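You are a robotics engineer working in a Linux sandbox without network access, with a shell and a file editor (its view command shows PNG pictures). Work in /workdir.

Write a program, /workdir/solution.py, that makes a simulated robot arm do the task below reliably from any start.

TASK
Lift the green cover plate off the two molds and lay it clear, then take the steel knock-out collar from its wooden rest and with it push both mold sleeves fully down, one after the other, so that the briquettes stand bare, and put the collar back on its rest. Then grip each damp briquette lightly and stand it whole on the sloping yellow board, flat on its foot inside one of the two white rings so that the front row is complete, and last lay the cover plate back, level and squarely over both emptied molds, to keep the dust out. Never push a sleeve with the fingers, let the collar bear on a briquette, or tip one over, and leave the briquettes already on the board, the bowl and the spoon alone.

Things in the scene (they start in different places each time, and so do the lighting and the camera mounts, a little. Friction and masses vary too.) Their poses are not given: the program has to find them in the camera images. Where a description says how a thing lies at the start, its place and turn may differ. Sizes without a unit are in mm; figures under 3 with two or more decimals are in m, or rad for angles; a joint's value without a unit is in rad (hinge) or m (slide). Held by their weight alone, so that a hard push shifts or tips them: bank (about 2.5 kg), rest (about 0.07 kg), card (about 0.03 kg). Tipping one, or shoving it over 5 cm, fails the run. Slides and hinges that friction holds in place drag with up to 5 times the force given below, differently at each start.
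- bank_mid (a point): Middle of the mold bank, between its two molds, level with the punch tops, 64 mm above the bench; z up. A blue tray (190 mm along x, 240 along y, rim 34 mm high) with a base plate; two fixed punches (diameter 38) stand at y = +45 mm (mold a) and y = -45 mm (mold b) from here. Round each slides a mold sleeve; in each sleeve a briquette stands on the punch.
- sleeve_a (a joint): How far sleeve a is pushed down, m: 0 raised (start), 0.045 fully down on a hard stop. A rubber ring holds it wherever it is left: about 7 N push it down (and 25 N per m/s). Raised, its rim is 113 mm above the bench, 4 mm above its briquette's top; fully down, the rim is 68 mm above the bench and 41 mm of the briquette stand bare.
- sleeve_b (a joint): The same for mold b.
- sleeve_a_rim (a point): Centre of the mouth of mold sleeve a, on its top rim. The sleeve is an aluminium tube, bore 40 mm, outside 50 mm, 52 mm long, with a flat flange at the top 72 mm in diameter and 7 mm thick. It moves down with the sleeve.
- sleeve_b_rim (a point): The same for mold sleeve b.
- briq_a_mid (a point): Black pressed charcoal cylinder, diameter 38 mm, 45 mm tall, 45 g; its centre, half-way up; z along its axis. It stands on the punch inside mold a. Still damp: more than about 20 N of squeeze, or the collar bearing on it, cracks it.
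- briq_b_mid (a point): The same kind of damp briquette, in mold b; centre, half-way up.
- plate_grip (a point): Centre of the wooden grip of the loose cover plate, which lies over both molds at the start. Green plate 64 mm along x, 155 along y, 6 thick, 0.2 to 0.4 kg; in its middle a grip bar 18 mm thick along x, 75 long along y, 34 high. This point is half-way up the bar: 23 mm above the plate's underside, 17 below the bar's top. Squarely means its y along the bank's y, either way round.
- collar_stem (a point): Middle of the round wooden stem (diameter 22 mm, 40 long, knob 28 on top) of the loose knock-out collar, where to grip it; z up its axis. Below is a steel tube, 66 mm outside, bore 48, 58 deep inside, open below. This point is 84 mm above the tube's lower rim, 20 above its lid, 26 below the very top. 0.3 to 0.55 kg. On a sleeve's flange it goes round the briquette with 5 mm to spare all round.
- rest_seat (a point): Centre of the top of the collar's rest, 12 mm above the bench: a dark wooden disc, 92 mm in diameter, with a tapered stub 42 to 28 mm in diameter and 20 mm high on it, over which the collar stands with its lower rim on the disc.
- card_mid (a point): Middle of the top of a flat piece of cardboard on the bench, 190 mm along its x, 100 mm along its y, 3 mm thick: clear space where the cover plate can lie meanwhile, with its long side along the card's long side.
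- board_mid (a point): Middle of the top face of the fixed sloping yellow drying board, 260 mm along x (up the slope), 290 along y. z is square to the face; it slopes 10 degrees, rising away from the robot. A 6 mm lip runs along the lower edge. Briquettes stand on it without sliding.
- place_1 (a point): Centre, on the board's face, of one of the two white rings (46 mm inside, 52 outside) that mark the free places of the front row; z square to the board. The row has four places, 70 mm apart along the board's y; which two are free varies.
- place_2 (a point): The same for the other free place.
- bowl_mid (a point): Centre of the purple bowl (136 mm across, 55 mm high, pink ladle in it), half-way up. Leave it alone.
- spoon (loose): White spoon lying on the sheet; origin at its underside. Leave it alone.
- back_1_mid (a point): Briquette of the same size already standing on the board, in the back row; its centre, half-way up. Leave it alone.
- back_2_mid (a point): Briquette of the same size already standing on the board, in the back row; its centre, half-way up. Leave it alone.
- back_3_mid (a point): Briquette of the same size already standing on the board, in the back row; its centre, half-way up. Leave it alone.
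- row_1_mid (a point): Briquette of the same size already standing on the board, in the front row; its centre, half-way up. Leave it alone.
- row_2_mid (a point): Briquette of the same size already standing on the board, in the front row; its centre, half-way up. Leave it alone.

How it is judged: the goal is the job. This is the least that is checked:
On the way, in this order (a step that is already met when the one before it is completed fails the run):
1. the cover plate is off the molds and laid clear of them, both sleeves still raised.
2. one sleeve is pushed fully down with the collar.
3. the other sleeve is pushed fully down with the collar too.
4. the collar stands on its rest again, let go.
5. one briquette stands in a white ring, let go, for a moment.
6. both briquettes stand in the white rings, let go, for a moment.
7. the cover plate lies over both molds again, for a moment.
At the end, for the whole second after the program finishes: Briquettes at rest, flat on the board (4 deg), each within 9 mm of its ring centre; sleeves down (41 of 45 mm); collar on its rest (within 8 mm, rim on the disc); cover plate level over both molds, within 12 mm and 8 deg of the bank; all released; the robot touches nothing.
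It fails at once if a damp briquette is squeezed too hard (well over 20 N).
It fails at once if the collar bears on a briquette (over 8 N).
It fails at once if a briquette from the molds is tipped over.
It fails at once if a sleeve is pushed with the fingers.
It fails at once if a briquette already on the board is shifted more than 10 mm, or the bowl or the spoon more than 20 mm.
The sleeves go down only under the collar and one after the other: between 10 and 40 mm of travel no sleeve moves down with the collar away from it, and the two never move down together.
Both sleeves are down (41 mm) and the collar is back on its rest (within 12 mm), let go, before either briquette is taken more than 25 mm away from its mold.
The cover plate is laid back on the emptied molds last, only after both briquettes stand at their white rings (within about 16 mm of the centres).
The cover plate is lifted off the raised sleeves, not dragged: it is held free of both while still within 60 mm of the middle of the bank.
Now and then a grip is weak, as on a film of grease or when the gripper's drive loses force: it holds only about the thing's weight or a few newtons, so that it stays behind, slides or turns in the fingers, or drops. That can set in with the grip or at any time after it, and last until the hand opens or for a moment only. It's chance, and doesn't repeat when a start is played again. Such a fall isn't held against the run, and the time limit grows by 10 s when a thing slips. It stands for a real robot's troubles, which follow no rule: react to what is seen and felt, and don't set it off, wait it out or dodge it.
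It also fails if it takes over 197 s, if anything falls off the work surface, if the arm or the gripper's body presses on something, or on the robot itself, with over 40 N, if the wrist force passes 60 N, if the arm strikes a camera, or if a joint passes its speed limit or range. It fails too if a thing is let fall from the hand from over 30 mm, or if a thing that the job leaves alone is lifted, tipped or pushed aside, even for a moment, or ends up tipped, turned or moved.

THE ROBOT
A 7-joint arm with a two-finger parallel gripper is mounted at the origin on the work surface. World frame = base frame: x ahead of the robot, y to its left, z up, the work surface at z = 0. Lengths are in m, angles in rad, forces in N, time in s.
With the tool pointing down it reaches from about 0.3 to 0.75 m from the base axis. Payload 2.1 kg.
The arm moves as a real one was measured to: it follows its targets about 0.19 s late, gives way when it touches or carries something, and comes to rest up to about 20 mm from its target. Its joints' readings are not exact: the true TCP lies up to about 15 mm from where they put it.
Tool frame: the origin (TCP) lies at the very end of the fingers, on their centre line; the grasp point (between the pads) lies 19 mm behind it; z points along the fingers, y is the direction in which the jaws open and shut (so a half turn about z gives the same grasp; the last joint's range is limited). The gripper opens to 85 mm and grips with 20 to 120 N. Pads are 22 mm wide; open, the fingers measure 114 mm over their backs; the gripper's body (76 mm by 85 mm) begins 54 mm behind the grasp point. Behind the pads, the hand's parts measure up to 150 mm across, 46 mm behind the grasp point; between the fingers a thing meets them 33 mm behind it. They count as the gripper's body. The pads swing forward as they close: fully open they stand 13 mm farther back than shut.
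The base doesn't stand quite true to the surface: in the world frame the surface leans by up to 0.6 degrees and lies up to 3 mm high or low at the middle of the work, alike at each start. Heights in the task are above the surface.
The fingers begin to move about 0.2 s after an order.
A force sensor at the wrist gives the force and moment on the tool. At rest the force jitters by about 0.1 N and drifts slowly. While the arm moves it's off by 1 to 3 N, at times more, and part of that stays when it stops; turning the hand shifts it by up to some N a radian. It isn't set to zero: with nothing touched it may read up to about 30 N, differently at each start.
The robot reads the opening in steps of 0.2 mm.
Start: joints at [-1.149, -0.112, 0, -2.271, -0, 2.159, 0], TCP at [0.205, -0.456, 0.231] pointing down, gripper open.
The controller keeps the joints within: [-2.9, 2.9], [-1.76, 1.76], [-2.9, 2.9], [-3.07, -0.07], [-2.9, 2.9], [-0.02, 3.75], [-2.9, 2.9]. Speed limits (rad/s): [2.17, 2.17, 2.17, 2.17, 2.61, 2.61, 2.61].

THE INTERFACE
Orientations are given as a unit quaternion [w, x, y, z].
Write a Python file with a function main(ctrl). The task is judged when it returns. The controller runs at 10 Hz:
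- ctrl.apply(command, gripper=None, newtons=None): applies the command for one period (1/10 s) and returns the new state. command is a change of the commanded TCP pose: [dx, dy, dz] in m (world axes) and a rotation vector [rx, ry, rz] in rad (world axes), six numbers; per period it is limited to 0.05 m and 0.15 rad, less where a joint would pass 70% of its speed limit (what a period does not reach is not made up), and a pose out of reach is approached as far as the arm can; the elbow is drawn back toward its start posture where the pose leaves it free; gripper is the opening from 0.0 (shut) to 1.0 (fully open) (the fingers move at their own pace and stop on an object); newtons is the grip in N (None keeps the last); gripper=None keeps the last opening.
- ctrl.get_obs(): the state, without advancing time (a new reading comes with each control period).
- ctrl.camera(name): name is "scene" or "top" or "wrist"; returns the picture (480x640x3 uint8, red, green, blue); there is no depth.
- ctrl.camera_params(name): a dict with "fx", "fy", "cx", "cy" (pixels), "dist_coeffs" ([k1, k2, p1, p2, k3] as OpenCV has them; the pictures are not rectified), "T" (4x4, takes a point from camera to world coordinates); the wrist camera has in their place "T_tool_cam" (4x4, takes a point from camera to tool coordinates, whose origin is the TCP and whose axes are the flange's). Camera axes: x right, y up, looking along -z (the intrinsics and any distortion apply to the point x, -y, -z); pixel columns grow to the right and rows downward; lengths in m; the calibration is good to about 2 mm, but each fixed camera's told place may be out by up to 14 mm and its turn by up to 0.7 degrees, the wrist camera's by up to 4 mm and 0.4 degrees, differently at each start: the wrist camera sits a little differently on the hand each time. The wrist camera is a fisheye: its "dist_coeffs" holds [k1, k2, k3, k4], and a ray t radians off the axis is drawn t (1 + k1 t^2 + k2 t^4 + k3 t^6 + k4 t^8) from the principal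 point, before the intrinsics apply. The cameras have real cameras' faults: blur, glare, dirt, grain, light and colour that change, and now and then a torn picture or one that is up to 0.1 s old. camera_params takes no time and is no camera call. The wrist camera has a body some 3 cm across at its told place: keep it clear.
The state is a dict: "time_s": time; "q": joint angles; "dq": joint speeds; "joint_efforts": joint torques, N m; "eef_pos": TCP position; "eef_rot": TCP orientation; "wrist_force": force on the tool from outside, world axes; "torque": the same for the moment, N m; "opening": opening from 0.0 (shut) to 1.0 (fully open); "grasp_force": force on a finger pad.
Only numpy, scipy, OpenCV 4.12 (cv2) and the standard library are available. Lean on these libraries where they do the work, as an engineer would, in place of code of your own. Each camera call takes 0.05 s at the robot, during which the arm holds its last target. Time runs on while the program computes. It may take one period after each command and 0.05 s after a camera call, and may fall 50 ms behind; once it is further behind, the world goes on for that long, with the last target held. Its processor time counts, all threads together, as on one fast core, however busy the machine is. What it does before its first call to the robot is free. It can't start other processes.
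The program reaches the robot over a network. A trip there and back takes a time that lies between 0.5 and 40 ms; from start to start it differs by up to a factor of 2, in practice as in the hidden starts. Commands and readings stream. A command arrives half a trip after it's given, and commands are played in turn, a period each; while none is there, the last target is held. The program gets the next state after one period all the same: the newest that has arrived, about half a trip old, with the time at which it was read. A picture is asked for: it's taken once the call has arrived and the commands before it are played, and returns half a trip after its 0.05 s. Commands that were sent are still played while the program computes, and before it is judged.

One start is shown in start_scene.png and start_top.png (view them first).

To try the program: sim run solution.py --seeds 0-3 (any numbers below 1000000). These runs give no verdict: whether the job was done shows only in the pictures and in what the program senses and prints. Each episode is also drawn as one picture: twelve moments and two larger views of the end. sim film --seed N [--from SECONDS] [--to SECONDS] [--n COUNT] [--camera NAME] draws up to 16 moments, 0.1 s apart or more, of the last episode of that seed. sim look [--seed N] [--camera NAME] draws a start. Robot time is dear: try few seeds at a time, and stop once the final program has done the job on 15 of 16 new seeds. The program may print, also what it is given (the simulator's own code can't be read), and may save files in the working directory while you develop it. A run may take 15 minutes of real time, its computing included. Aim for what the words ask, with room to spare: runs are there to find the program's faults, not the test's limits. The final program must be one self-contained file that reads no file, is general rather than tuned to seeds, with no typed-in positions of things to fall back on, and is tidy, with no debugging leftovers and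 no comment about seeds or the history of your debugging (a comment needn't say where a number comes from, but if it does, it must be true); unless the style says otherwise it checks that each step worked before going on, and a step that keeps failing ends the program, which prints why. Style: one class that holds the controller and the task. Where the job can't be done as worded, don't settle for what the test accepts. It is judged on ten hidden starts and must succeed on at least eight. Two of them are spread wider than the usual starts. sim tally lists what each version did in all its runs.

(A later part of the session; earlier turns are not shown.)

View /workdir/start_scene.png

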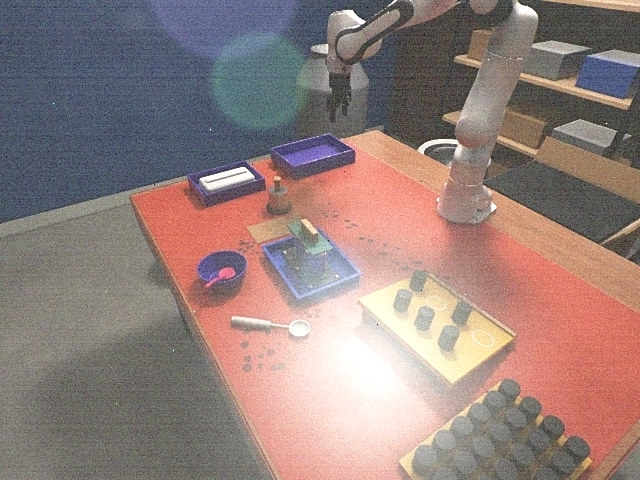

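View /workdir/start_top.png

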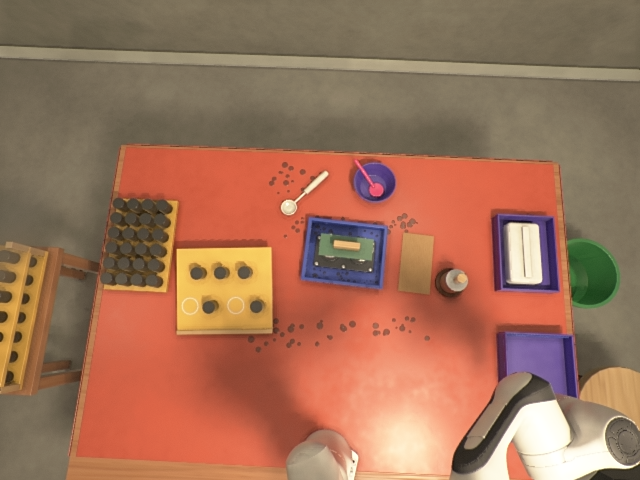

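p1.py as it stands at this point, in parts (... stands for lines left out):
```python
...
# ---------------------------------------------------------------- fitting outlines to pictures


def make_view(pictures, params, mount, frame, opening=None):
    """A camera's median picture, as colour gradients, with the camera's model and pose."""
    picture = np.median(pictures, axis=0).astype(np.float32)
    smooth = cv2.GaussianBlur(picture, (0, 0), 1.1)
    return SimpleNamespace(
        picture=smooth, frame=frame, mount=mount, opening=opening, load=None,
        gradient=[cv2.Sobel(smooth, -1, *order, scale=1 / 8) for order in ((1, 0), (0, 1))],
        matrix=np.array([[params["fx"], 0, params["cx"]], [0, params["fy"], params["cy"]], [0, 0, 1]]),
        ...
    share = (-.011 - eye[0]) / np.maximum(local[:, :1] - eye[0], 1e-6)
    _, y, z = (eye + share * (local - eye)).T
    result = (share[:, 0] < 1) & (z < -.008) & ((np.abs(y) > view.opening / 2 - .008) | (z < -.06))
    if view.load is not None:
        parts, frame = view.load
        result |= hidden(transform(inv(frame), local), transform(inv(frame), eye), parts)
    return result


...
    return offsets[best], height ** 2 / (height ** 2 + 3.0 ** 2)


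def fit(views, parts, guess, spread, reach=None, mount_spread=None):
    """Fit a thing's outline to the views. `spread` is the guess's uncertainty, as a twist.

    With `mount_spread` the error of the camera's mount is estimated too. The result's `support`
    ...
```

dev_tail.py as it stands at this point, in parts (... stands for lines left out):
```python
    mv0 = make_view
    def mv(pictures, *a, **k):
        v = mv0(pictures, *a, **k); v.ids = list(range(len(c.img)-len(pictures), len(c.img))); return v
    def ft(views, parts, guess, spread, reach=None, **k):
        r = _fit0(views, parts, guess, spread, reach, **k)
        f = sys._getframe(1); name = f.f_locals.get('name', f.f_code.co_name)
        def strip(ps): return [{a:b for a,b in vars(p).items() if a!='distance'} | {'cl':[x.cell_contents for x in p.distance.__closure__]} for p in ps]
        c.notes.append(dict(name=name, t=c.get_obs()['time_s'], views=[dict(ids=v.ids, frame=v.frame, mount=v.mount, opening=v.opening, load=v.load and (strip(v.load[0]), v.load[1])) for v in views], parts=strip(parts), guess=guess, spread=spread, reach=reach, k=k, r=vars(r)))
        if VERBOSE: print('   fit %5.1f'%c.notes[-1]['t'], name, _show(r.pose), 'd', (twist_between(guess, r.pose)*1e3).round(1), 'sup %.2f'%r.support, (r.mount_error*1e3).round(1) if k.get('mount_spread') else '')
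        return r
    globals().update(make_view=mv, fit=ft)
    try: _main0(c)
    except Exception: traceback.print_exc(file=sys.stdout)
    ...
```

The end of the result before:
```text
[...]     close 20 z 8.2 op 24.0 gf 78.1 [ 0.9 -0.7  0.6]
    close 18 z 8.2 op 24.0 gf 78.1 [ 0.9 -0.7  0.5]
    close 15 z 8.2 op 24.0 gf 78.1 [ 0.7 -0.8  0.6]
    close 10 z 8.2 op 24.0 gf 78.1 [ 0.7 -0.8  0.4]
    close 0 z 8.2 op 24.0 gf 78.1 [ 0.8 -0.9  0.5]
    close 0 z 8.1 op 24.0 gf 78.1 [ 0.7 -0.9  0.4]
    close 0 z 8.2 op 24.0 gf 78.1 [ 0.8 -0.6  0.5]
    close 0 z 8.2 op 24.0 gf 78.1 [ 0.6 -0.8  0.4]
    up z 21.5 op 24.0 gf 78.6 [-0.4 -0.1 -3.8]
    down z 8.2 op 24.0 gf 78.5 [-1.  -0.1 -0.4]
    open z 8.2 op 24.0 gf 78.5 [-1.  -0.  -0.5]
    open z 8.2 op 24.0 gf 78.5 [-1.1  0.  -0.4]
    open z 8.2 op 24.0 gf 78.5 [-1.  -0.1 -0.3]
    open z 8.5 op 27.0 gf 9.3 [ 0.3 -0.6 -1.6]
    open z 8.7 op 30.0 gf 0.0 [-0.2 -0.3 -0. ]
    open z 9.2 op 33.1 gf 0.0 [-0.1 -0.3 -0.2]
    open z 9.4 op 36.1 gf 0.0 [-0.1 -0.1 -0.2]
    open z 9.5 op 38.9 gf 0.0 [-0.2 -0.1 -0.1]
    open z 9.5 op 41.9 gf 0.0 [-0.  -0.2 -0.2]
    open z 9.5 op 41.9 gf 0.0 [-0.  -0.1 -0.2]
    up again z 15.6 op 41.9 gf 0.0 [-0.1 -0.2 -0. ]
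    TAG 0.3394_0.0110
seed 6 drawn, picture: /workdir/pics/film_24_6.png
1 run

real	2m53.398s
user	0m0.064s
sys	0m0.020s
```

```bash
cd /workdir; python3 - <<'E'
s=open('p2.py').read()
a=s.index('# ---------------------------------------------------------------- the job')
s=s[:a]+'''# ---------------------------------------------------------------- the job

TRIES = 3
# Uncertainty of a pose (x, y, z, tilt, tilt, yaw), and how far to search round it (sideways, z, yaw).
ROUGH, WIDE = np.array([.02, .02, .012, .012, .012, .1]), (.03, .015, .05)
CLOSE = np.array([.003, .003, .003, .005, .005, .015])
ROUND = np.array([1, 1, 1, 1, 1, 0])
CLEAR = .135                      # the underside of a carried thing passes everything at this height
ACROSS = np.pi / 2                # hand's yaw for jaws that close along a thing's x
PLATE_GRASP, BRIQUETTE_GRASP = .012, .014    # fingertips above the thing's foot
PUSH_LIMIT = 46.0


def hand_over(frame, height, yaw=0.0, x=0.0):
    """Tool pose pointing down at a thing, turned by `yaw` and set off along its own x."""
    return frame @ at(z=height, yaw=yaw) @ at(x=x) @ DOWN


def require(condition, trouble):
    if not condition:
        raise RuntimeError(trouble)


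class BriquetteJob:
    """Holds the controller and does the task."""

    def __init__(self, ctrl):
        self.ctrl = ctrl
        self.lens = {name: ctrl.camera_params(name) for name in ("top", "wrist")}
        self.mount = np.array(self.lens["wrist"]["T_tool_cam"])
        self.state = ctrl.get_obs()
        self.path = deque([self.tool] * 3, maxlen=3)    # the last goals; the arm is at the oldest
        self.offset = np.zeros(6)
        self.load = None
        self.bank = self.card = self.plate = self.collar = self.rest = self.board = None
        self.free, self.pushed, self.emptied = [], [], []

    def say(self, text):
        print(f"{self.state['time_s']:6.1f} s  {text}")

    # ------------------------------------------------------------ sensing

    @property
    def tool(self):
        turn = Rotation.from_quat(self.state["eef_rot"], scalar_first=True).as_rotvec()
        return pose(self.state["eef_pos"], turn)

    @property
    def opening(self):
        return self.state["opening"] * FULL_OPENING

    def look(self):
        """A wrist view from where the arm stands."""
        self.wait(1)
        pictures = [self.ctrl.camera("wrist") for _ in range(3)]
        self.state = self.ctrl.get_obs()
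        return make_view(pictures, self.lens["wrist"], self.mount, self.tool, self.opening, self.load)

    def locate(self, name, parts, guess, spread, reach, stands, needed=.5):
        """Measure a thing with the wrist camera, from further stands until it is clearly seen."""
        views = []
        for stand in stands:
            self.travel(stand, within=.004)
            views.append(self.look())
            found = fit(views, parts, guess, spread, reach)
            if found.support > needed:
                return found.pose
        require(found.support > .6 * needed, f"the wrist camera does not show the {name}")
        return found.pose

    # ------------------------------------------------------------ moving

    def step(self, goal, gain=.2, pressing=False):
        """One period along a path. The command allows for the arm's friction and its load, and
        takes up what error remains; when `pressing`, the arm is left to act as a spring in z."""
        tool = self.tool
        jacobian, give = arm_model(self.state["q"])
        ahead, late = twist_between(tool, goal), twist_between(tool, self.path[0])
        sag = give @ jacobian[2]
        offset = sag * (self.load.weight if self.load else 0.0)
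        if pressing:
            offset += (sag / sag[2] - np.eye(6)[2]) * min(late[2], 0)
            ahead[2], late[2] = np.clip(ahead[2], -.005, .005), 0
        direction = np.clip(np.linalg.pinv(jacobian) @ ahead / FRICTION_RAMP, -1, 1)
        offset += give @ (.8 * FRICTION * direction)
        command = twist_between(self.path[-1], goal) + offset - self.offset + gain * late
        self.offset = offset
        self.path.append(goal)
        self.state = self.ctrl.apply(command)
        if self.load and not pressing:
            self.check_load()

    def check_load(self):
        load = self.load
        empty = self.state["grasp_force"] < .05 or self.opening < load.width - .007
        load.empty_periods = load.empty_periods + 1 if empty else 0
        if load.empty_periods > 2:
            self.load = None
            raise RuntimeError(f"the {load.name} slipped from the fingers")

    def wait(self, periods, **gripper):
        for _ in range(periods):
            self.state = self.ctrl.apply(np.zeros(6), **gripper)

    def move(self, goal, speed=.28, within=None):
        """Move smoothly to a pose; with `within`, stay on until that close to it."""
        start = self.path[-1]
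        twist = twist_between(start, goal)
        distance, angle = np.linalg.norm(twist[:3]), np.linalg.norm(twist[3:])
        count = int(max(distance / speed, angle / .9, np.sqrt(distance) * 1.8) / PERIOD) + 1
        for share in np.arange(1, count + 1) / count:
            self.step(moved(start, twist * share ** 2 * (3 - 2 * share)), gain=.08)
        if within:
            self.settle(within)

    def settle(self, within):
        good = 0
        for _ in range(20):
            self.step(self.path[-1])
            error = twist_between(self.tool, self.path[-1])
            near = np.linalg.norm(error[:3]) < within and np.linalg.norm(error[3:]) < .004 + 5 * within
            good = good + 1 if near else 0
            if good == 2:
                return

    def travel(self, goal, within=None):
        """Go to a pose, passing over everything if it is not close by."""
        here = self.path[-1]
        height = CLEAR + (self.load.pose[2, 3] if self.load else .01)
        if np.linalg.norm((goal - here)[:2, 3]) > .06:
            if here[2, 3] < height - .002:
                self.move(raised(here, height - here[2, 3]))
            if goal[2, 3] < height - .002:
                self.move(raised(goal, height - goal[2, 3]))
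        self.move(goal, within=within)

    def touch(self, depth, force=3.0, speed=.014):
        """Advance along the fingers until something is felt. Returns whether it was."""
        start, readings = self.path[-1], [-self.state["wrist_force"] @ self.path[-1][:3, 2]]
        for travelled in np.arange(speed * PERIOD, depth, speed * PERIOD):
            self.step(start @ at(z=travelled), gain=.15)
            readings.append(-self.state["wrist_force"] @ start[:3, 2])
            if readings[-1] - np.median(readings[-12:-1]) > force:
                reached = (inv(start) @ self.tool)[2, 3]
                for _ in range(2):
                    self.step(start @ at(z=reached), gain=0)
                return True
        return False

    # ------------------------------------------------------------ gripping

    def open_to(self, width, wait=True):
        self.wait(1, gripper=width / FULL_OPENING)
        for _ in range(10 * wait):
            if abs(self.opening - width) < .002:
                break
            self.wait(1)

    def grip(self, name, parts, frame, width, weight, newtons=None):
        """Close gently on a thing: with the given force, or else with the lightest safe pinch."""
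        for order in np.arange(self.opening - .005, width + .002, -.005):
            self.wait(1, gripper=order / FULL_OPENING, newtons=newtons or 20)
        if newtons:
            for order in (width + .002, width, width - .004, 0, 0, 0):
                self.wait(1, gripper=order / FULL_OPENING)
        else:
            for order in np.arange(width + .001, width - .004, -.00025):
                self.wait(1, gripper=order / FULL_OPENING)
                if self.state["grasp_force"] > 2.5:
                    break
            self.wait(2)
        require(abs(self.opening - width) < .005 and self.state["grasp_force"] > .05,
                f"the fingers did not close on the {name}")
        self.load = SimpleNamespace(name=name, parts=parts, pose=inv(self.tool) @ frame,
                                    width=width, weight=weight, empty_periods=0)

    def unload(self):
        """Let what is underneath take the weight of the held thing."""
        self.load = None
        self.step(self.path[-1], gain=0)

    # ------------------------------------------------------------ the steps

    def survey(self):
        """Find everything roughly from above."""
        pictures = [self.ctrl.camera("top") for _ in range(3)]
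        view = make_view(pictures, self.lens["top"], np.array(self.lens["top"]["T"]), np.eye(4))
        red, green, blue = np.moveaxis(view.picture / (view.picture.sum(axis=2, keepdims=True) + 30), 2, 0)
        allowed = (distance_from(at()) > .25) & (distance_from(at()) < .85)

        def find(name, image, height, part, yaws, where):
            image = plan(view, image, height)
            frame, score = best_cell([contrast(image, part, yaw) for yaw in yaws], yaws, where)
            require(score > .3, f"the top camera does not show the {name}")
            return frame

        yaws = np.radians(np.arange(-81, 91, 9))
        greenness = np.maximum(green - np.maximum(red, blue), -.02)
        plate = find("cover plate", greenness, RIM_UP, PLATE[0], yaws, allowed)
        bank = find("bank", blue - red, TRAY.top, TRAY, [yaw_of(plate)], distance_from(plate) < .04)
        allowed &= distance_from(bank) > .14
        board = find("board", green - blue, BOARD_HEIGHT, BOARD, yaws[np.abs(yaws) < .75], allowed)
        allowed &= distance_from(board) > .18
        card = find("card", green - blue, 0, CARD[0], yaws, allowed)
        score = (contrast(plan(view, green - red, REST_HEIGHT + LID_HEIGHT), COLLAR[0], border=.012)
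                 + contrast(plan(view, red - blue, REST_HEIGHT + COLLAR[1].top), COLLAR[1], border=.01)
                 + contrast(plan(view, -np.log(view.picture[..., 0] + 10) / 3, REST_HEIGHT),
                            disc(.046, 0, None), border=.012))
        self.collar = raised(best_cell([score], [0], allowed)[0], REST_HEIGHT)

        flat = (.01, .01, 0, 0, 0, .1)
        self.bank = fit([view], [TRAY], bank, flat).pose
        self.plate = raised(self.bank, RIM_UP)
        self.card = fit([view], CARD, card, flat).pose
        self.board = fit([view], [BOARD], raised(board, BOARD_HEIGHT) @ SLOPE, flat).pose
        brightness = []
        for y in PLACES:
            axis = np.linspace((FRONT_ROW, y, .03), (FRONT_ROW, y, BRIQUETTE_HEIGHT), 5)
            brightness.append(sample(view.picture, project(view, transform(self.board, axis))[None])[..., :2].mean())
        self.free = [PLACES[index] for index in sorted(np.argsort(brightness)[2:])]

    def move_plate(self, target):
        """Carry the cover plate from where it lies to a pose."""
        self.open_to(.06, wait=False)
        stands = [hand_over(self.plate, .085, ACROSS, x) for x in (.03, .07, 0)]
        self.plate = self.locate("cover plate", PLATE, self.plate, ROUGH, (.03, .015, .09), stands)
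        self.open_to(.042, wait=False)
        grasp = hand_over(self.plate, PLATE_GRASP, ACROSS)
        self.move(grasp @ at(z=-.04))
        self.move(grasp, speed=.06, within=.002)
        self.grip("cover plate", PLATE, self.plate, .018, 3.0, newtons=70)
        self.move(raised(grasp, .015), speed=.04)
        goal = hand_over(target, PLATE_GRASP, ACROSS)
        self.travel(raised(goal, .015), within=.003)
        self.look()
        require(self.touch(.04), "nothing was felt under the cover plate")
        self.unload()
        self.open_to(.036)
        self.plate = target
        self.move(raised(self.path[-1], .04))

    def uncover(self):
        stands = [hand_over(self.card, .19, 0, x) for x in (.04, .09, 0)]
        self.card = self.locate("card", CARD, self.card, ROUGH, WIDE, stands, needed=.4)
        self.move_plate(self.card @ at(z=.003, yaw=-ACROSS))

    def calibrate(self):
        """Measure the molds, and with them the wrist camera's mount, by turning the hand over them."""
        self.open_to(FULL_OPENING, wait=False)
        views = []
        for yaw in (1.15, -1.15):
            self.travel(hand_over(self.bank, .18, yaw), within=.003)
            views.append(self.look())
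        found = fit(views, bank_outline(), self.bank, ROUGH, WIDE, (.003, .003, .002, .004, .004, .004))
        require(found.support > .4, "the wrist camera does not show the uncovered molds")
        self.bank, self.mount = found.pose, moved(self.mount, found.mount_error)

    def upright(self, frame):
        """A pose at the same place, with the bank's axes."""
        return at(*(frame[:3, 3] - self.bank[:3, 3])) @ self.bank

    def take_collar(self):
        self.open_to(.06, wait=False)
        self.collar = self.upright(self.collar)
        stands = [hand_over(self.collar, .145, 0, x) for x in (.05, .01, .09)]
        self.collar = self.locate("collar", COLLAR, self.collar, (.02, .02, .012, .003, .003, 0),
                                  (.035, .015, 0), stands, needed=.45)
        self.open_to(.042, wait=False)
        self.move(hand_over(self.collar, .125))
        self.move(hand_over(self.collar, LID_HEIGHT + .01), speed=.07, within=.001)
        require(self.touch(.035), "the collar's lid was not felt")
        self.move(self.path[-1] @ at(z=-.003), within=.001)
        self.collar = self.upright(self.collar)
        self.collar = raised(self.collar, self.tool[2, 3] - LID_HEIGHT - .001 - self.collar[2, 3])
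        self.rest = self.collar if self.rest is None else self.rest
        self.grip("collar", COLLAR, self.collar, .022, 4.2, newtons=90)
        self.move(raised(self.path[-1], .025), speed=.05)

    def push_sleeve(self, y):
        if not self.load:
            self.take_collar()
        grasp = LID_HEIGHT + .001
        self.travel(hand_over(self.bank @ at(y=y), RIM_UP + grasp + .012), within=.002)
        view = self.look()
        view.load = None
        fit([view], COLLAR, view.frame @ self.load.pose, CLOSE * ROUND)
        view.load = self.load
        self.bank = fit([view], bank_outline(self.pushed), self.bank, CLOSE).pose
        self.move(hand_over(self.bank @ at(y=y), RIM_UP + grasp + .008), within=.0008)
        zero = self.state["wrist_force"][2]
        require(self.touch(.03), "the sleeve's flange was not felt")
        start, depths, forces = self.path[-1], [], []
        for ordered in np.arange(0, .16, .003):
            self.step(start @ at(z=ordered), gain=.15, pressing=True)
            depths.append((inv(start) @ self.tool)[2, 3])
            forces.append(self.state["wrist_force"][2] - zero)
            if forces[-1] > PUSH_LIMIT or depths[-1] > .04 and depths[-1] - depths[-4] < .001:
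                break
        self.say(f"pushed {depths[-1]:.4f} {np.median(forces):.1f} {forces[-1]:.1f} from {(inv(self.bank) @ start)[:3, 3]}")
        for ordered in np.linspace(ordered, depths[-1], 6):
            self.step(start @ at(z=ordered), gain=.1, pressing=True)
        self.move(start @ at(z=-.012), speed=.05)
        require(depths[-1] > STROKE - .002, "the sleeve did not go all the way down")
        self.pushed.append(y)

    def return_collar(self):
        if not self.load:
            self.take_collar()
        goal = self.rest @ inv(self.load.pose)
        self.travel(raised(goal, .028), within=.002)
        self.move(raised(goal, .007), speed=.04)
        require(self.touch(.025), "nothing was felt under the collar")
        self.say(f"rest {twist_between(goal, self.tool)}")
        self.unload()
        self.open_to(.026)
        self.touch(.01)
        self.open_to(.045)
        self.move(raised(goal, .06), speed=.1)
        self.open_to(FULL_OPENING, wait=False)
        stands = [hand_over(self.rest, .145, 0, x) for x in (.03, .07)]
        self.collar = self.locate("collar", COLLAR, self.rest, (.01, .01, .005, .003, .003, 0), (.015, 0, 0), stands, .45)

    def find_board(self):
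        level = self.board @ inv(SLOPE)
        stands = [hand_over(level @ at(-.03), .15, ACROSS, x) for x in (.05, .1, 0)]
        self.board = self.locate("board", board_outline(self.free), self.board, ROUGH, WIDE, stands, .4)

    def move_briquette(self, y, place):
        self.open_to(.056, wait=False)
        self.travel(hand_over(self.bank @ at(y=y, z=PUNCH_TOP), .075, ACROSS, .05), within=.003)
        view = self.look()
        self.bank = fit([view], bank_outline(self.pushed, self.emptied), self.bank, CLOSE).pose
        mold = self.bank @ at(y=y, z=PUNCH_TOP)
        fit([view], briquette(), mold, CLOSE * ROUND)
        grasp = hand_over(mold, BRIQUETTE_GRASP, ACROSS)
        self.move(grasp @ at(z=-.045))
        self.move(grasp, speed=.06, within=.0008)
        self.grip("briquette", briquette(), mold, BRIQUETTE_WIDTH, .45)
        self.move(raised(grasp, .012), speed=.03)
        spot = at(FRONT_ROW, place)
        self.travel(hand_over(self.board @ spot, .075, ACROSS, .02), within=.003)
        view = self.look()
        self.board = fit([view], board_outline(self.free), self.board, CLOSE).pose
        view.load = None
        fit([view], briquette(), view.frame @ self.load.pose, CLOSE * ROUND)
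        self.move(hand_over(self.board @ spot, BRIQUETTE_GRASP + .009, ACROSS), speed=.08, within=.001)
        require(self.touch(.03, 2.0, .009), "the board was not felt")
        self.say(f"board touch {(inv(self.board) @ self.tool)[:3, 3]} gf {self.state['grasp_force']:.1f}")
        self.unload()
        self.open_to(.056)
        self.move(self.path[-1] @ at(z=-.045), speed=.1)
        self.free.remove(place)
        self.emptied.append(y)
        self.move(hand_over(self.board @ spot, .1, ACROSS, .06), within=.004)
        view = self.look()
        fit([view], briquette(), self.board @ spot, CLOSE * ROUND)

    def cover(self):
        self.move_plate(self.bank @ at(z=RIM_DOWN))
        self.open_to(FULL_OPENING, wait=False)
        self.move(hand_over(self.bank, .16, ACROSS, .03), within=.004)
        fit([self.look()], PLATE, self.plate, ROUGH)

    def attempt(self, name, action, *arguments):
        for _ in range(TRIES):
            try:
                action(*arguments)
            except RuntimeError as trouble:
                self.say(f"{name}: {trouble}")
                if not self.load:
                    self.open_to(.056)
                self.move(raised(self.path[-1], .06))
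                self.look()
            else:
                self.say(f"{name}: done")
                return
        raise RuntimeError(f"{name} failed {TRIES} times")

    def run(self):
        self.attempt("survey", self.survey)
        self.attempt("lay the cover plate aside", self.uncover)
        self.attempt("measure the molds", self.calibrate)
        for name, y in zip("ab", MOLDS):
            self.attempt(f"push sleeve {name}", self.push_sleeve, y)
        self.attempt("return the collar", self.return_collar)
        self.attempt("measure the board", self.find_board)
        for name, y, place in zip("ab", MOLDS, self.free[::-1]):
            self.attempt(f"stand briquette {name} on the board", self.move_briquette, y, place)
        self.attempt("lay the cover plate back", self.cover)


def main(ctrl):
    try:
        BriquetteJob(ctrl).run()
    except RuntimeError as trouble:
        print(f"Stopped: {trouble}")
'''
open('p2.py','w').write(s)
s=open('p1.py').read()
s=s.replace("frame, opening=None):","frame, opening=None, load=None):").replace("opening=opening, load=None","opening=opening, load=load")
s=s.replace("""    if view.load is not None:
        parts, frame = view.load
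        result |= hidden(transform(inv(frame), local), transform(inv(frame), eye), parts)
""","""    if view.load:
        to_load = inv(view.load.pose)
        result |= hidden(transform(to_load, local), transform(to_load, eye), view.load.parts)
""")
open('p1.py','w').write(s)
s=open('dev_tail.py').read()
s=s.replace("(strip(v.load[0]), v.load[1])","(strip(v.load.parts), v.load.pose)").replace("reach=None, **k):\n        r = _fit0(views, parts, guess, spread, reach, **k)","reach=None, mount_spread=None):\n        k = dict(mount_spread=mount_spread); r = _fit0(views, parts, guess, spread, reach, **k)")
s=s.replace("    globals().update(","    st0 = BriquetteJob.step\n    def st(self, goal, *a, **k):\n        c.goals.append((len(c.log), goal, sys._getframe(1).f_code.co_name, bool(self.load))); st0(self, goal, *a, **k)\n    BriquetteJob.step = st; c.goals = []; c.notes.append(dict(name='goals', g=c.goals))\n    globals().update(")
s=s.replace("name = f.f_locals.get('name', f.f_code.co_name)","name = f.f_locals.get('name', f.f_code.co_name) + ':%d' % len(parts)")
open('dev_tail.py','w').write(s)
E
bash mk.sh; time sim run dev.py --seeds 0,6,8,9
```

```text
seed 0: ran (23.39 s, 2.8 s of it while the program computed)
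  peaks (forces smoothed over 0.04 s; joint_speed as a share of its limit): {'wrist_N': 1.67, 'joint_speed': 0.38}
  printed:
       fit   2.0 survey:1 [ 573.5 -167.6    0.     0.     0.   -12.7] d [ -0.5   0.4   0.    0.    0.  -64. ] sup 0.99 
       fit   2.0 survey:1 [ 491.7 -382.2    0.     0.     0.    -9.8] d [  1.7   1.8   0.    0.    0.  -13.4] sup 0.80 
       fit   2.0 survey:1 [460.5 238.2  50.    0.  -10.    7. ] d [ -5.5  -1.8   0.    0.    0.  -34.6] sup 0.95 
       0.0 s  survey: done
       fit   4.5 card:1 [ 501.1 -351.5    7.3    0.    -0.   -12.7] d [  9.4  30.7   7.3   0.1  -0.1 -50.8] sup 0.12 
       fit   5.8 card:1 [ 494.6 -391.4   12.2   -0.    -0.   -10.1] d [ 2.9 -9.2 12.2 -0.4  0.1 -6. ] sup 0.11 
       fit   8.2 card:1 [ 499.9 -343.6    4.     0.    -0.    -8.2] d [ 8.2 38.6  4.   0.  -0.3 26.7] sup 0.09 
       8.2 s  lay the cover plate aside: the wrist camera does not show the card
       fit  11.2 card:1 [ 499.8 -350.4    3.8    0.     0.   -11.9] d [  8.1  31.8   3.8   0.1   0.  -37.7] sup 0.07 
       fit  12.4 card:1 [ 495.4 -391.7   14.6   -0.     0.    -9.5] d [ 3.7 -9.5 14.6 -0.5  0.2  4.8] sup 0.14 
       fit  14.9 card:1 [ 502.6 -351.8   11.6    0.     0.   -12.6] d [ 11.   30.4  11.6   0.1   0.1 -49.1] sup 0.10 
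      14.8 s  lay the cover plate aside: the wrist camera does not show the card
       fit  17.4 card:1 [ 500.3 -351.6    7.4    0.    -0.   -10.5] d [  8.6  30.6   7.4   0.   -0.2 -12.3] sup 0.08 
       fit  18.7 card:1 [ 494.9 -391.5   15.    -0.    -0.    -9.7] d [ 3.3 -9.3 15.  -0.5  0.   0.4] sup 0.16 
       fit  21.1 card:1 [ 502.5 -351.8   11.8    0.     0.   -12.8] d [ 10.8  30.4  11.8   0.1   0.1 -53.4] sup 0.10 
      21.0 s  lay the cover plate aside: the wrist camera does not show the card
    Stopped: lay the cover plate aside failed 3 times
    TAG 0.3537_0.0039
seed 6: ran (117.6 s, 3.43 s of it while the program computed)
  peaks (forces smoothed over 0.04 s; joint_speed as a share of its limit): {'wrist_N': 17.67, 'joint_speed': 0.7}
  printed:
       fit   1.9 survey:1 [555.4 -70.5   0.    0.    0.   -2.9] d [ -0.6   1.5   0.    0.    0.  -50.5] sup 0.99 
       fit   1.9 survey:1 [ 538.2 -330.4    0.     0.     0.     0.2] d [ 0.2 -0.4  0.   0.   0.   2.9] sup 0.74 
       fit   1.9 survey:1 [542.4 299.8  50.    0.  -10.    6.1] d [ -7.6  -0.2   0.    0.   -0.  -50.3] sup 0.98 
       0.0 s  survey: done
       fit   4.6 card:1 [ 539.7 -337.7    8.4   -0.    -0.    -1.5] d [  1.5  -7.2   8.4  -0.3  -0.8 -28.9] sup 0.58 
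       fit   7.5 cover plate:2 [558.8 -74.1 117.6   0.   -0.3  -4.6] d [  3.4  -3.6   4.6   0.5  -4.6 -29.1] sup 0.85 
      17.2 s  lay the cover plate aside: done
       fit  24.1 calibrate:7 [561.1 -76.1   6.7  -0.2  -0.6  -4.5] d [  5.8  -5.6   6.7  -4.8 -10.9 -28.9] sup 0.94 [-0.7  1.   0.2  1.2  0.8  0.1]
      23.8 s  measure the molds: done
       fit  26.8 collar:4 [ 388.2 -319.4   20.5   -0.2   -0.6   -4.5] d [ 0.2 -7.4  8.5 -0.   0.  -0. ] sup 0.73 
       fit  37.8 push_sleeve:4 [564.9 -32.4 132.6  -0.4  -0.6  -4.6] d [ 0.8 -1.1  1.9  0.2  0.7 -0. ] sup 0.85 
       fit  37.8 push_sleeve:7 [561.1 -76.7   6.6  -0.4  -0.6  -4.5] d [-0.  -0.5 -0.1 -2.7  0.7  0.7] sup 0.96 
      44.1 s  pushed 0.0457 10.5 20.3 from [-0.     0.045  0.178]
      45.9 s  push sleeve a: done
       fit  48.1 push_sleeve:4 [ 557.3 -119.1  133.1   -0.2   -0.5   -4.5] d [ 1.  -0.4  1.4  0.1  0.6 -0. ] sup 0.60 
       fit  48.2 push_sleeve:8 [561.9 -76.7   6.9  -0.4  -0.6  -4.5] d [ 0.8 -0.1  0.4 -0.4  0.2  0.6] sup 0.86 
      53.5 s  pushed 0.0458 10.5 20.5 from [ 0.     -0.045   0.1767]
      55.3 s  push sleeve b: done
      60.5 s  rest [ 0.0002 -0.0003  0.0014 -0.0016 -0.0035  0.0005]
       fit  63.8 collar:4 [ 388.  -320.4   19.6   -0.2   -0.6   -4.5] d [-0.2 -1.   4.6  0.   0.2 -0. ] sup 0.70 
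      63.7 s  return the collar: done
       fit  67.5 board:15 [556.7 299.3  56.    0.3 -10.3   4.2] d [ 14.2  -0.6   6.    5.5  -3.9 -32. ] sup 0.50 
      67.3 s  measure the board: done
       fit  70.3 move_briquette:9 [559.5 -74.    7.6  -0.1  -0.8  -4.4] d [-2.4  2.7  0.7  5.5 -3.1  0.6] sup 0.84 
       fit  70.3 move_briquette:2 [562.3 -29.5  69.7  -0.1  -0.8  -4.4] d [ 0.1 -0.5 -1.8  0.1  0.   0. ] sup 0.89 
       fit  78.1 move_briquette:15 [554.2 300.3  54.7   0.4 -10.2   4. ] d [-2.5  1.  -1.3  2.3  0.9 -3.8] sup 0.42 
       fit  78.1 move_briquette:2 [491.5 419.4 106.4   0.4 -10.1   3.7] d [-1.1 -0.4 -0.8  0.  -0.1  0. ] sup 0.42 
      81.3 s  board touch [-0.0454  0.1048  0.0145] gf 15.4
       fit  83.6 move_briquette:2 [502.5 402.1  44.9   0.4 -10.2   4. ] d [-0.1  0.2 -2.6 -0.1 -0.  -0. ] sup 0.66 
      83.6 s  stand briquette a on the board: done
       fit  86.9 move_briquette:7 [560.2 -74.5   7.5  -0.   -0.8  -4.4] d [ 0.7 -0.5 -0.2  0.8 -1.5  0. ] sup 0.88 
       fit  86.9 move_briquette:2 [ 556.4 -119.4   68.    -0.    -0.8   -4.4] d [ 0.6 -0.1 -3.5 -0.1  0.1 -0. ] sup 0.95 
       fit  95.6 move_briquette:15 [553.9 299.8  56.    0.4 -10.3   4.7] d [-0.3 -0.4  1.3 -1.  -1.  12.7] sup 0.55 
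       fit  95.6 move_briquette:2 [502.3 212.2 105.4  -0.2 -10.3   4.5] d [-1.5 -0.3 -0.6  0.1 -0.2  0. ] sup 0.58 
      99.6 s  board touch [-0.046  -0.1069  0.0119] gf 15.8
       fit 102.0 move_briquette:2 [518.  191.3  46.7   0.4 -10.3   4.7] d [-0.5 -0.3 -0.6  0.  -0.1  0. ] sup 0.41 
     101.9 s  stand briquette b on the board: done
       fit 105.7 cover plate:2 [ 534.6 -359.5    9.3    0.2    0.2  -89.2] d [ -5.1 -21.8  -2.1   3.8  -2.4  40.5] sup 0.51 
       fit 116.2 cover:2 [557.4 -79.3  78.2  -0.   -0.9  -4.9] d [-1.8 -4.9  2.7  0.3 -0.2 -8.8] sup 0.64 
     116.2 s  lay the cover plate back: done
    TAG 0.3394_0.0110
seed 8: ran (121.34 s, 2.64 s of it while the program computed)
  peaks (forces smoothed over 0.04 s; joint_speed as a share of its limit): {'wrist_N': 19.21, 'joint_speed': 0.71}
  printed:
       fit   1.1 survey:1 [446.9  34.7   0.    0.    0.    7. ] d [ -1.1  -1.3   0.    0.    0.  -35.1] sup 0.96 
       fit   1.1 survey:1 [ 574.7 -407.7    0.     0.     0.    -1.1] d [  0.7   0.3   0.    0.    0.  -19.4] sup 0.56 
       fit   1.1 survey:1 [479.4 346.2  50.   -0.  -10.   -2. ] d [-10.6  -1.8   0.   -0.   -0.  -35.4] sup 0.86 
       0.0 s  survey: done
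       fit   4.6 card:1 [ 577.3 -408.7    7.3   -0.    -0.    -3.1] d [  2.5  -1.    7.3  -0.2  -0.6 -34.3] sup 0.72 
       fit   8.0 cover plate:2 [453.5  38.1 118.9   0.1   0.1   5.6] d [  6.6   3.4   5.9   2.3   2.1 -23.9] sup 0.88 
      18.3 s  lay the cover plate aside: done
       fit  25.3 calibrate:7 [454.9  38.6   6.    0.2  -0.7   5.8] d [  8.    3.9   6.    5.7 -12.4 -21. ] sup 0.85 [-0.2 -1.   0.2 -0.8 -0.2 -0.2]
      25.2 s  measure the molds: done
       fit  27.9 collar:4 [ 381.4 -334.5   18.4    0.2   -0.7    5.8] d [ 5.4 -4.5  6.4 -0.3  0.1 -0. ] sup 0.81 
       fit  38.7 push_sleeve:4 [450.6  80.2 131.3   0.1  -0.7   5.9] d [ 1.5 -1.6 -0.2  0.5  0.2 -0. ] sup 0.74 
       fit  38.8 push_sleeve:7 [454.8  37.2   6.1   0.2  -0.7   5.6] d [-0.1 -1.3  0.1 -1.1  0.4 -2.9] sup 0.88 
      44.6 s  pushed 0.0461 10.8 20.7 from [0.     0.045  0.1775]
      46.5 s  push sleeve a: done
       fit  48.6 push_sleeve:4 [458.6  -9.3 130.4   0.2  -0.5   5.5] d [ 1.9 -1.4 -0.3  0.4  0.3 -0. ] sup 0.74 
       fit  48.6 push_sleeve:8 [456.2  37.1   6.9   0.3  -0.7   5.7] d [ 1.4 -0.2  0.8  1.8  0.1  1.2] sup 0.80 
      54.8 s  pushed 0.0458 10.5 21.1 from [ 0.     -0.045   0.1762]
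      56.6 s  push sleeve b: done
      62.1 s  rest [ 0.0005 -0.      0.0002 -0.0018 -0.0035  0.0004]
       fit  65.4 collar:4 [ 381.4 -335.3   17.8    0.2   -0.7    5.8] d [ 0.  -0.9  2.5 -0.1  0.2  0. ] sup 0.73 
      65.4 s  return the collar: done
       fit  69.4 board:15 [488.1 352.9  53.1   0.1 -10.3  -3.6] d [  8.7   6.7   3.1   1.6  -5.4 -27.1] sup 0.48 
      69.2 s  measure the board: done
       fit  72.0 move_briquette:9 [452.6  40.7   6.3   0.6  -0.7   5.8] d [-3.5  3.7 -0.6  4.5  1.2  2.8] sup 0.73 
       fit  72.0 move_briquette:2 [448.1  85.3  67.5   0.5  -0.7   5.8] d [ 0.7  0.5 -3.2 -0.1  0.1  0. ] sup 0.65 
       fit  80.4 move_briquette:15 [488.1 353.7  51.7   0.3 -10.4  -3.7] d [ 0.   0.8 -1.5  2.5 -2.5 -1.9] sup 0.38 
       fit  80.4 move_briquette:2 [438.  409.5 105.    0.2 -10.3  -4. ] d [-0.3 -0.6 -0.4  0.1 -0.   0. ] sup 0.32 
      84.4 s  board touch [-0.0441  0.0343  0.0173] gf 15.9
       fit  86.7 move_briquette:2 [447.  391.7  40.6   0.3 -10.4  -3.7] d [ 0.8  0.2 -3.1 -0.1  0.1 -0. ] sup 0.67 
      86.7 s  stand briquette a on the board: done
       fit  89.7 move_briquette:7 [453.7  41.    5.9   0.6  -0.7   5.9] d [ 1.   0.3 -0.4  0.6 -0.8  1. ] sup 0.88 
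       fit  89.7 move_briquette:2 [458.2  -4.   66.9   0.6  -0.7   5.9] d [ 0.6  0.4 -2.5 -0.1  0.1 -0. ] sup 0.65 
       fit  97.9 move_briquette:15 [486.9 353.3  54.    0.2 -10.5  -3.3] d [-1.2 -0.4  2.3 -1.  -0.7  7.3] sup 0.53 
       fit  97.9 move_briquette:2 [431.9 273.  103.9   0.2 -10.5  -3.8] d [ 0.8  1.2  0.9 -0.2  0.1  0. ] sup 0.32 
     102.3 s  board touch [-0.0452 -0.1063  0.0124] gf 16.2
       fit 104.7 move_briquette:2 [436.9 251.6  44.9   0.2 -10.5  -3.3] d [ 0.1  0.5 -0.6 -0.1  0.   0. ] sup 0.47 
     104.5 s  stand briquette b on the board: done
       fit 109.0 cover plate:2 [ 588.5 -428.8    8.6    0.1    0.5  -97.3] d [ 11.2 -20.1  -1.8   9.   -2.1 -73.3] sup 0.66 
       fit 119.9 cover:2 [453.3  38.8  75.8   0.6  -0.8   6.1] d [ 0.4 -1.4  2.  -0.4 -0.7  2.7] sup 0.73 
     119.9 s  lay the cover plate back: done
    TAG 0.3472_0.0146
seed 9: ran (121.6 s, 2.54 s of it while the program computed)
  peaks (forces smoothed over 0.04 s; joint_speed as a share of its limit): {'wrist_N': 18.74, 'joint_speed': 0.7}
  printed:
       fit   1.0 survey:1 [517.9 -32.8   0.    0.    0.    6.8] d [ -2.1   3.2   0.    0.    0.  -39.2] sup 0.99 
       fit   1.0 survey:1 [ 581.5 -413.8    0.     0.     0.     5.3] d [  1.5   0.2   0.    0.    0.  -65.1] sup 0.88 
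       fit   1.0 survey:1 [599.2 338.   50.   -0.  -10.    0.6] d [-10.8   2.    0.    0.   -0.   10.2] sup 0.90 
       0.0 s  survey: done
       fit   4.6 card:1 [ 569.4 -430.3    8.7   -0.    -0.     4. ] d [-12.1 -16.5   8.7  -0.2  -0.1 -22.6] sup 0.66 
       fit   7.9 cover plate:2 [508.5 -46.1 119.8  -0.1  -0.1   5.7] d [ -9.4 -13.3   6.8  -1.6  -1.2 -18.3] sup 0.71 
      18.6 s  lay the cover plate aside: done
       fit  25.6 calibrate:7 [512.  -46.3   5.5  -0.3  -0.4   5.5] d [ -5.9 -13.5   5.5  -4.   -7.7 -22.3] sup 0.83 [-0.2  1.1  0.2 -2.1  3.9  0.1]
      25.4 s  measure the molds: done
       fit  28.3 collar:4 [ 422.9 -435.    16.6   -0.3   -0.4    5.5] d [ -7.1 -21.    4.6  -0.5  -0.1   0. ] sup 0.86 
       fit  39.5 push_sleeve:4 [507.5  -0.6 132.1  -0.1  -0.3   5.5] d [-0.2 -0.5  2.2  0.   0.8 -0. ] sup 0.88 
       fit  39.5 push_sleeve:7 [512.  -47.5   5.3  -0.4  -0.5   5.5] d [-0.  -1.2 -0.2 -2.  -0.9  1. ] sup 0.95 
      45.5 s  pushed 0.0475 10.6 17.6 from [0.     0.045  0.1785]
      47.4 s  push sleeve a: done
       fit  49.6 push_sleeve:4 [513.8 -91.9 131.4  -0.4  -0.2   5.4] d [-0.5 -0.7  0.9  0.3  0.2  0. ] sup 0.73 
       fit  49.6 push_sleeve:8 [512.7 -48.3   5.6  -0.5  -0.5   5.7] d [ 0.7 -0.8  0.2 -1.2 -0.9  3.1] sup 0.80 
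      56.1 s  pushed 0.0462 10.4 21.9 from [-0.     -0.045   0.1759]
      57.9 s  push sleeve b: done
      63.2 s  rest [-0.0006  0.0015  0.0037  0.0053  0.0011  0.0012]
       fit  66.4 collar:4 [ 418.8 -432.9   14.7   -0.3   -0.4    5.5] d [-4.1  2.  -0.8 -0.5 -0.2  0. ] sup 0.89 
      66.4 s  return the collar: done
       fit  70.5 board:15 [595.8 326.2  49.8  -0.5 -10.8  -0.8] d [ -3.5 -11.8  -0.2  -8.3 -14.7 -25.5] sup 0.49 
      70.4 s  measure the board: done
       fit  73.6 move_briquette:9 [510.5 -45.2   6.   -0.2  -0.5   5.7] d [-2.2  3.1  0.4  3.8  0.1 -0.5] sup 0.70 
       fit  73.6 move_briquette:2 [505.1  -0.3  65.8  -0.3  -0.5   5.7] d [-0.4 -0.1 -3.9 -0.1 -0.  -0. ] sup 0.61 
       fit  81.3 move_briquette:15 [593.4 328.6  51.5  -0.5 -11.2  -0.5] d [-2.4  2.4  1.7 -0.9 -5.6  4.5] sup 0.34 
       fit  81.3 move_briquette:2 [545.3 450.4 100.   -0.8 -11.1  -1.3] d [-0.4 -0.3 -0.7  0.  -0.   0. ] sup 0.49 
      84.4 s  board touch [-0.0455  0.1055  0.0194] gf 16.0
       fit  86.8 move_briquette:2 [549.8 434.4  39.2  -0.5 -11.2  -0.5] d [-0.6  0.3 -2.7 -0.1 -0.1  0. ] sup 0.84 
      86.7 s  stand briquette a on the board: done
       fit  90.3 move_briquette:7 [511.2 -45.4   6.5  -0.3  -0.6   5.6] d [ 0.7 -0.2  0.5 -0.6 -1.3 -0.8] sup 0.68 
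       fit  90.3 move_briquette:2 [514.6 -90.2  67.7  -0.3  -0.6   5.6] d [-0.3 -0.3 -3.  -0.1  0.  -0. ] sup 0.63 
       fit  98.5 move_briquette:15 [594.6 327.8  52.2  -0.6 -11.2  -0.6] d [ 1.2 -0.8  0.7 -0.4 -1.4 -1.4] sup 0.60 
       fit  98.5 move_briquette:2 [536.7 246.2 100.9  -0.6 -11.2  -0.5] d [-1.  -1.5 -1.3  0.2 -0.1  0. ] sup 0.36 
     102.6 s  board touch [-0.0454 -0.1069  0.0151] gf 15.7
       fit 104.9 move_briquette:2 [549.  223.7  42.7  -0.6 -11.2  -0.6] d [-0.1  0.4 -1.8 -0.1 -0.   0. ] sup 0.61 
     104.8 s  stand briquette b on the board: done
       fit 109.2 cover plate:2 [ 558.9 -414.1   10.9   -0.1   -0.2  -89.8] d [-10.5  16.2  -0.9  -3.    1.  -65.9] sup 0.59 
       fit 120.2 cover:2 [509.6 -48.1  79.   -0.3  -0.7   5.4] d [-0.8 -3.   4.6  0.3 -2.2 -5. ] sup 0.50 
     120.2 s  lay the cover plate back: done
    TAG 0.3671_0.0037
seed 0 drawn, picture: /workdir/pics/film_28_0.png
seed 6 drawn, picture: /workdir/pics/film_28_6.png
seed 8 drawn, picture: /workdir/pics/film_28_8.png
seed 9 drawn, picture: /workdir/pics/film_28_9.png
4 run

real	4m9.583s
user	0m0.039s
sys	0m0.021s
```

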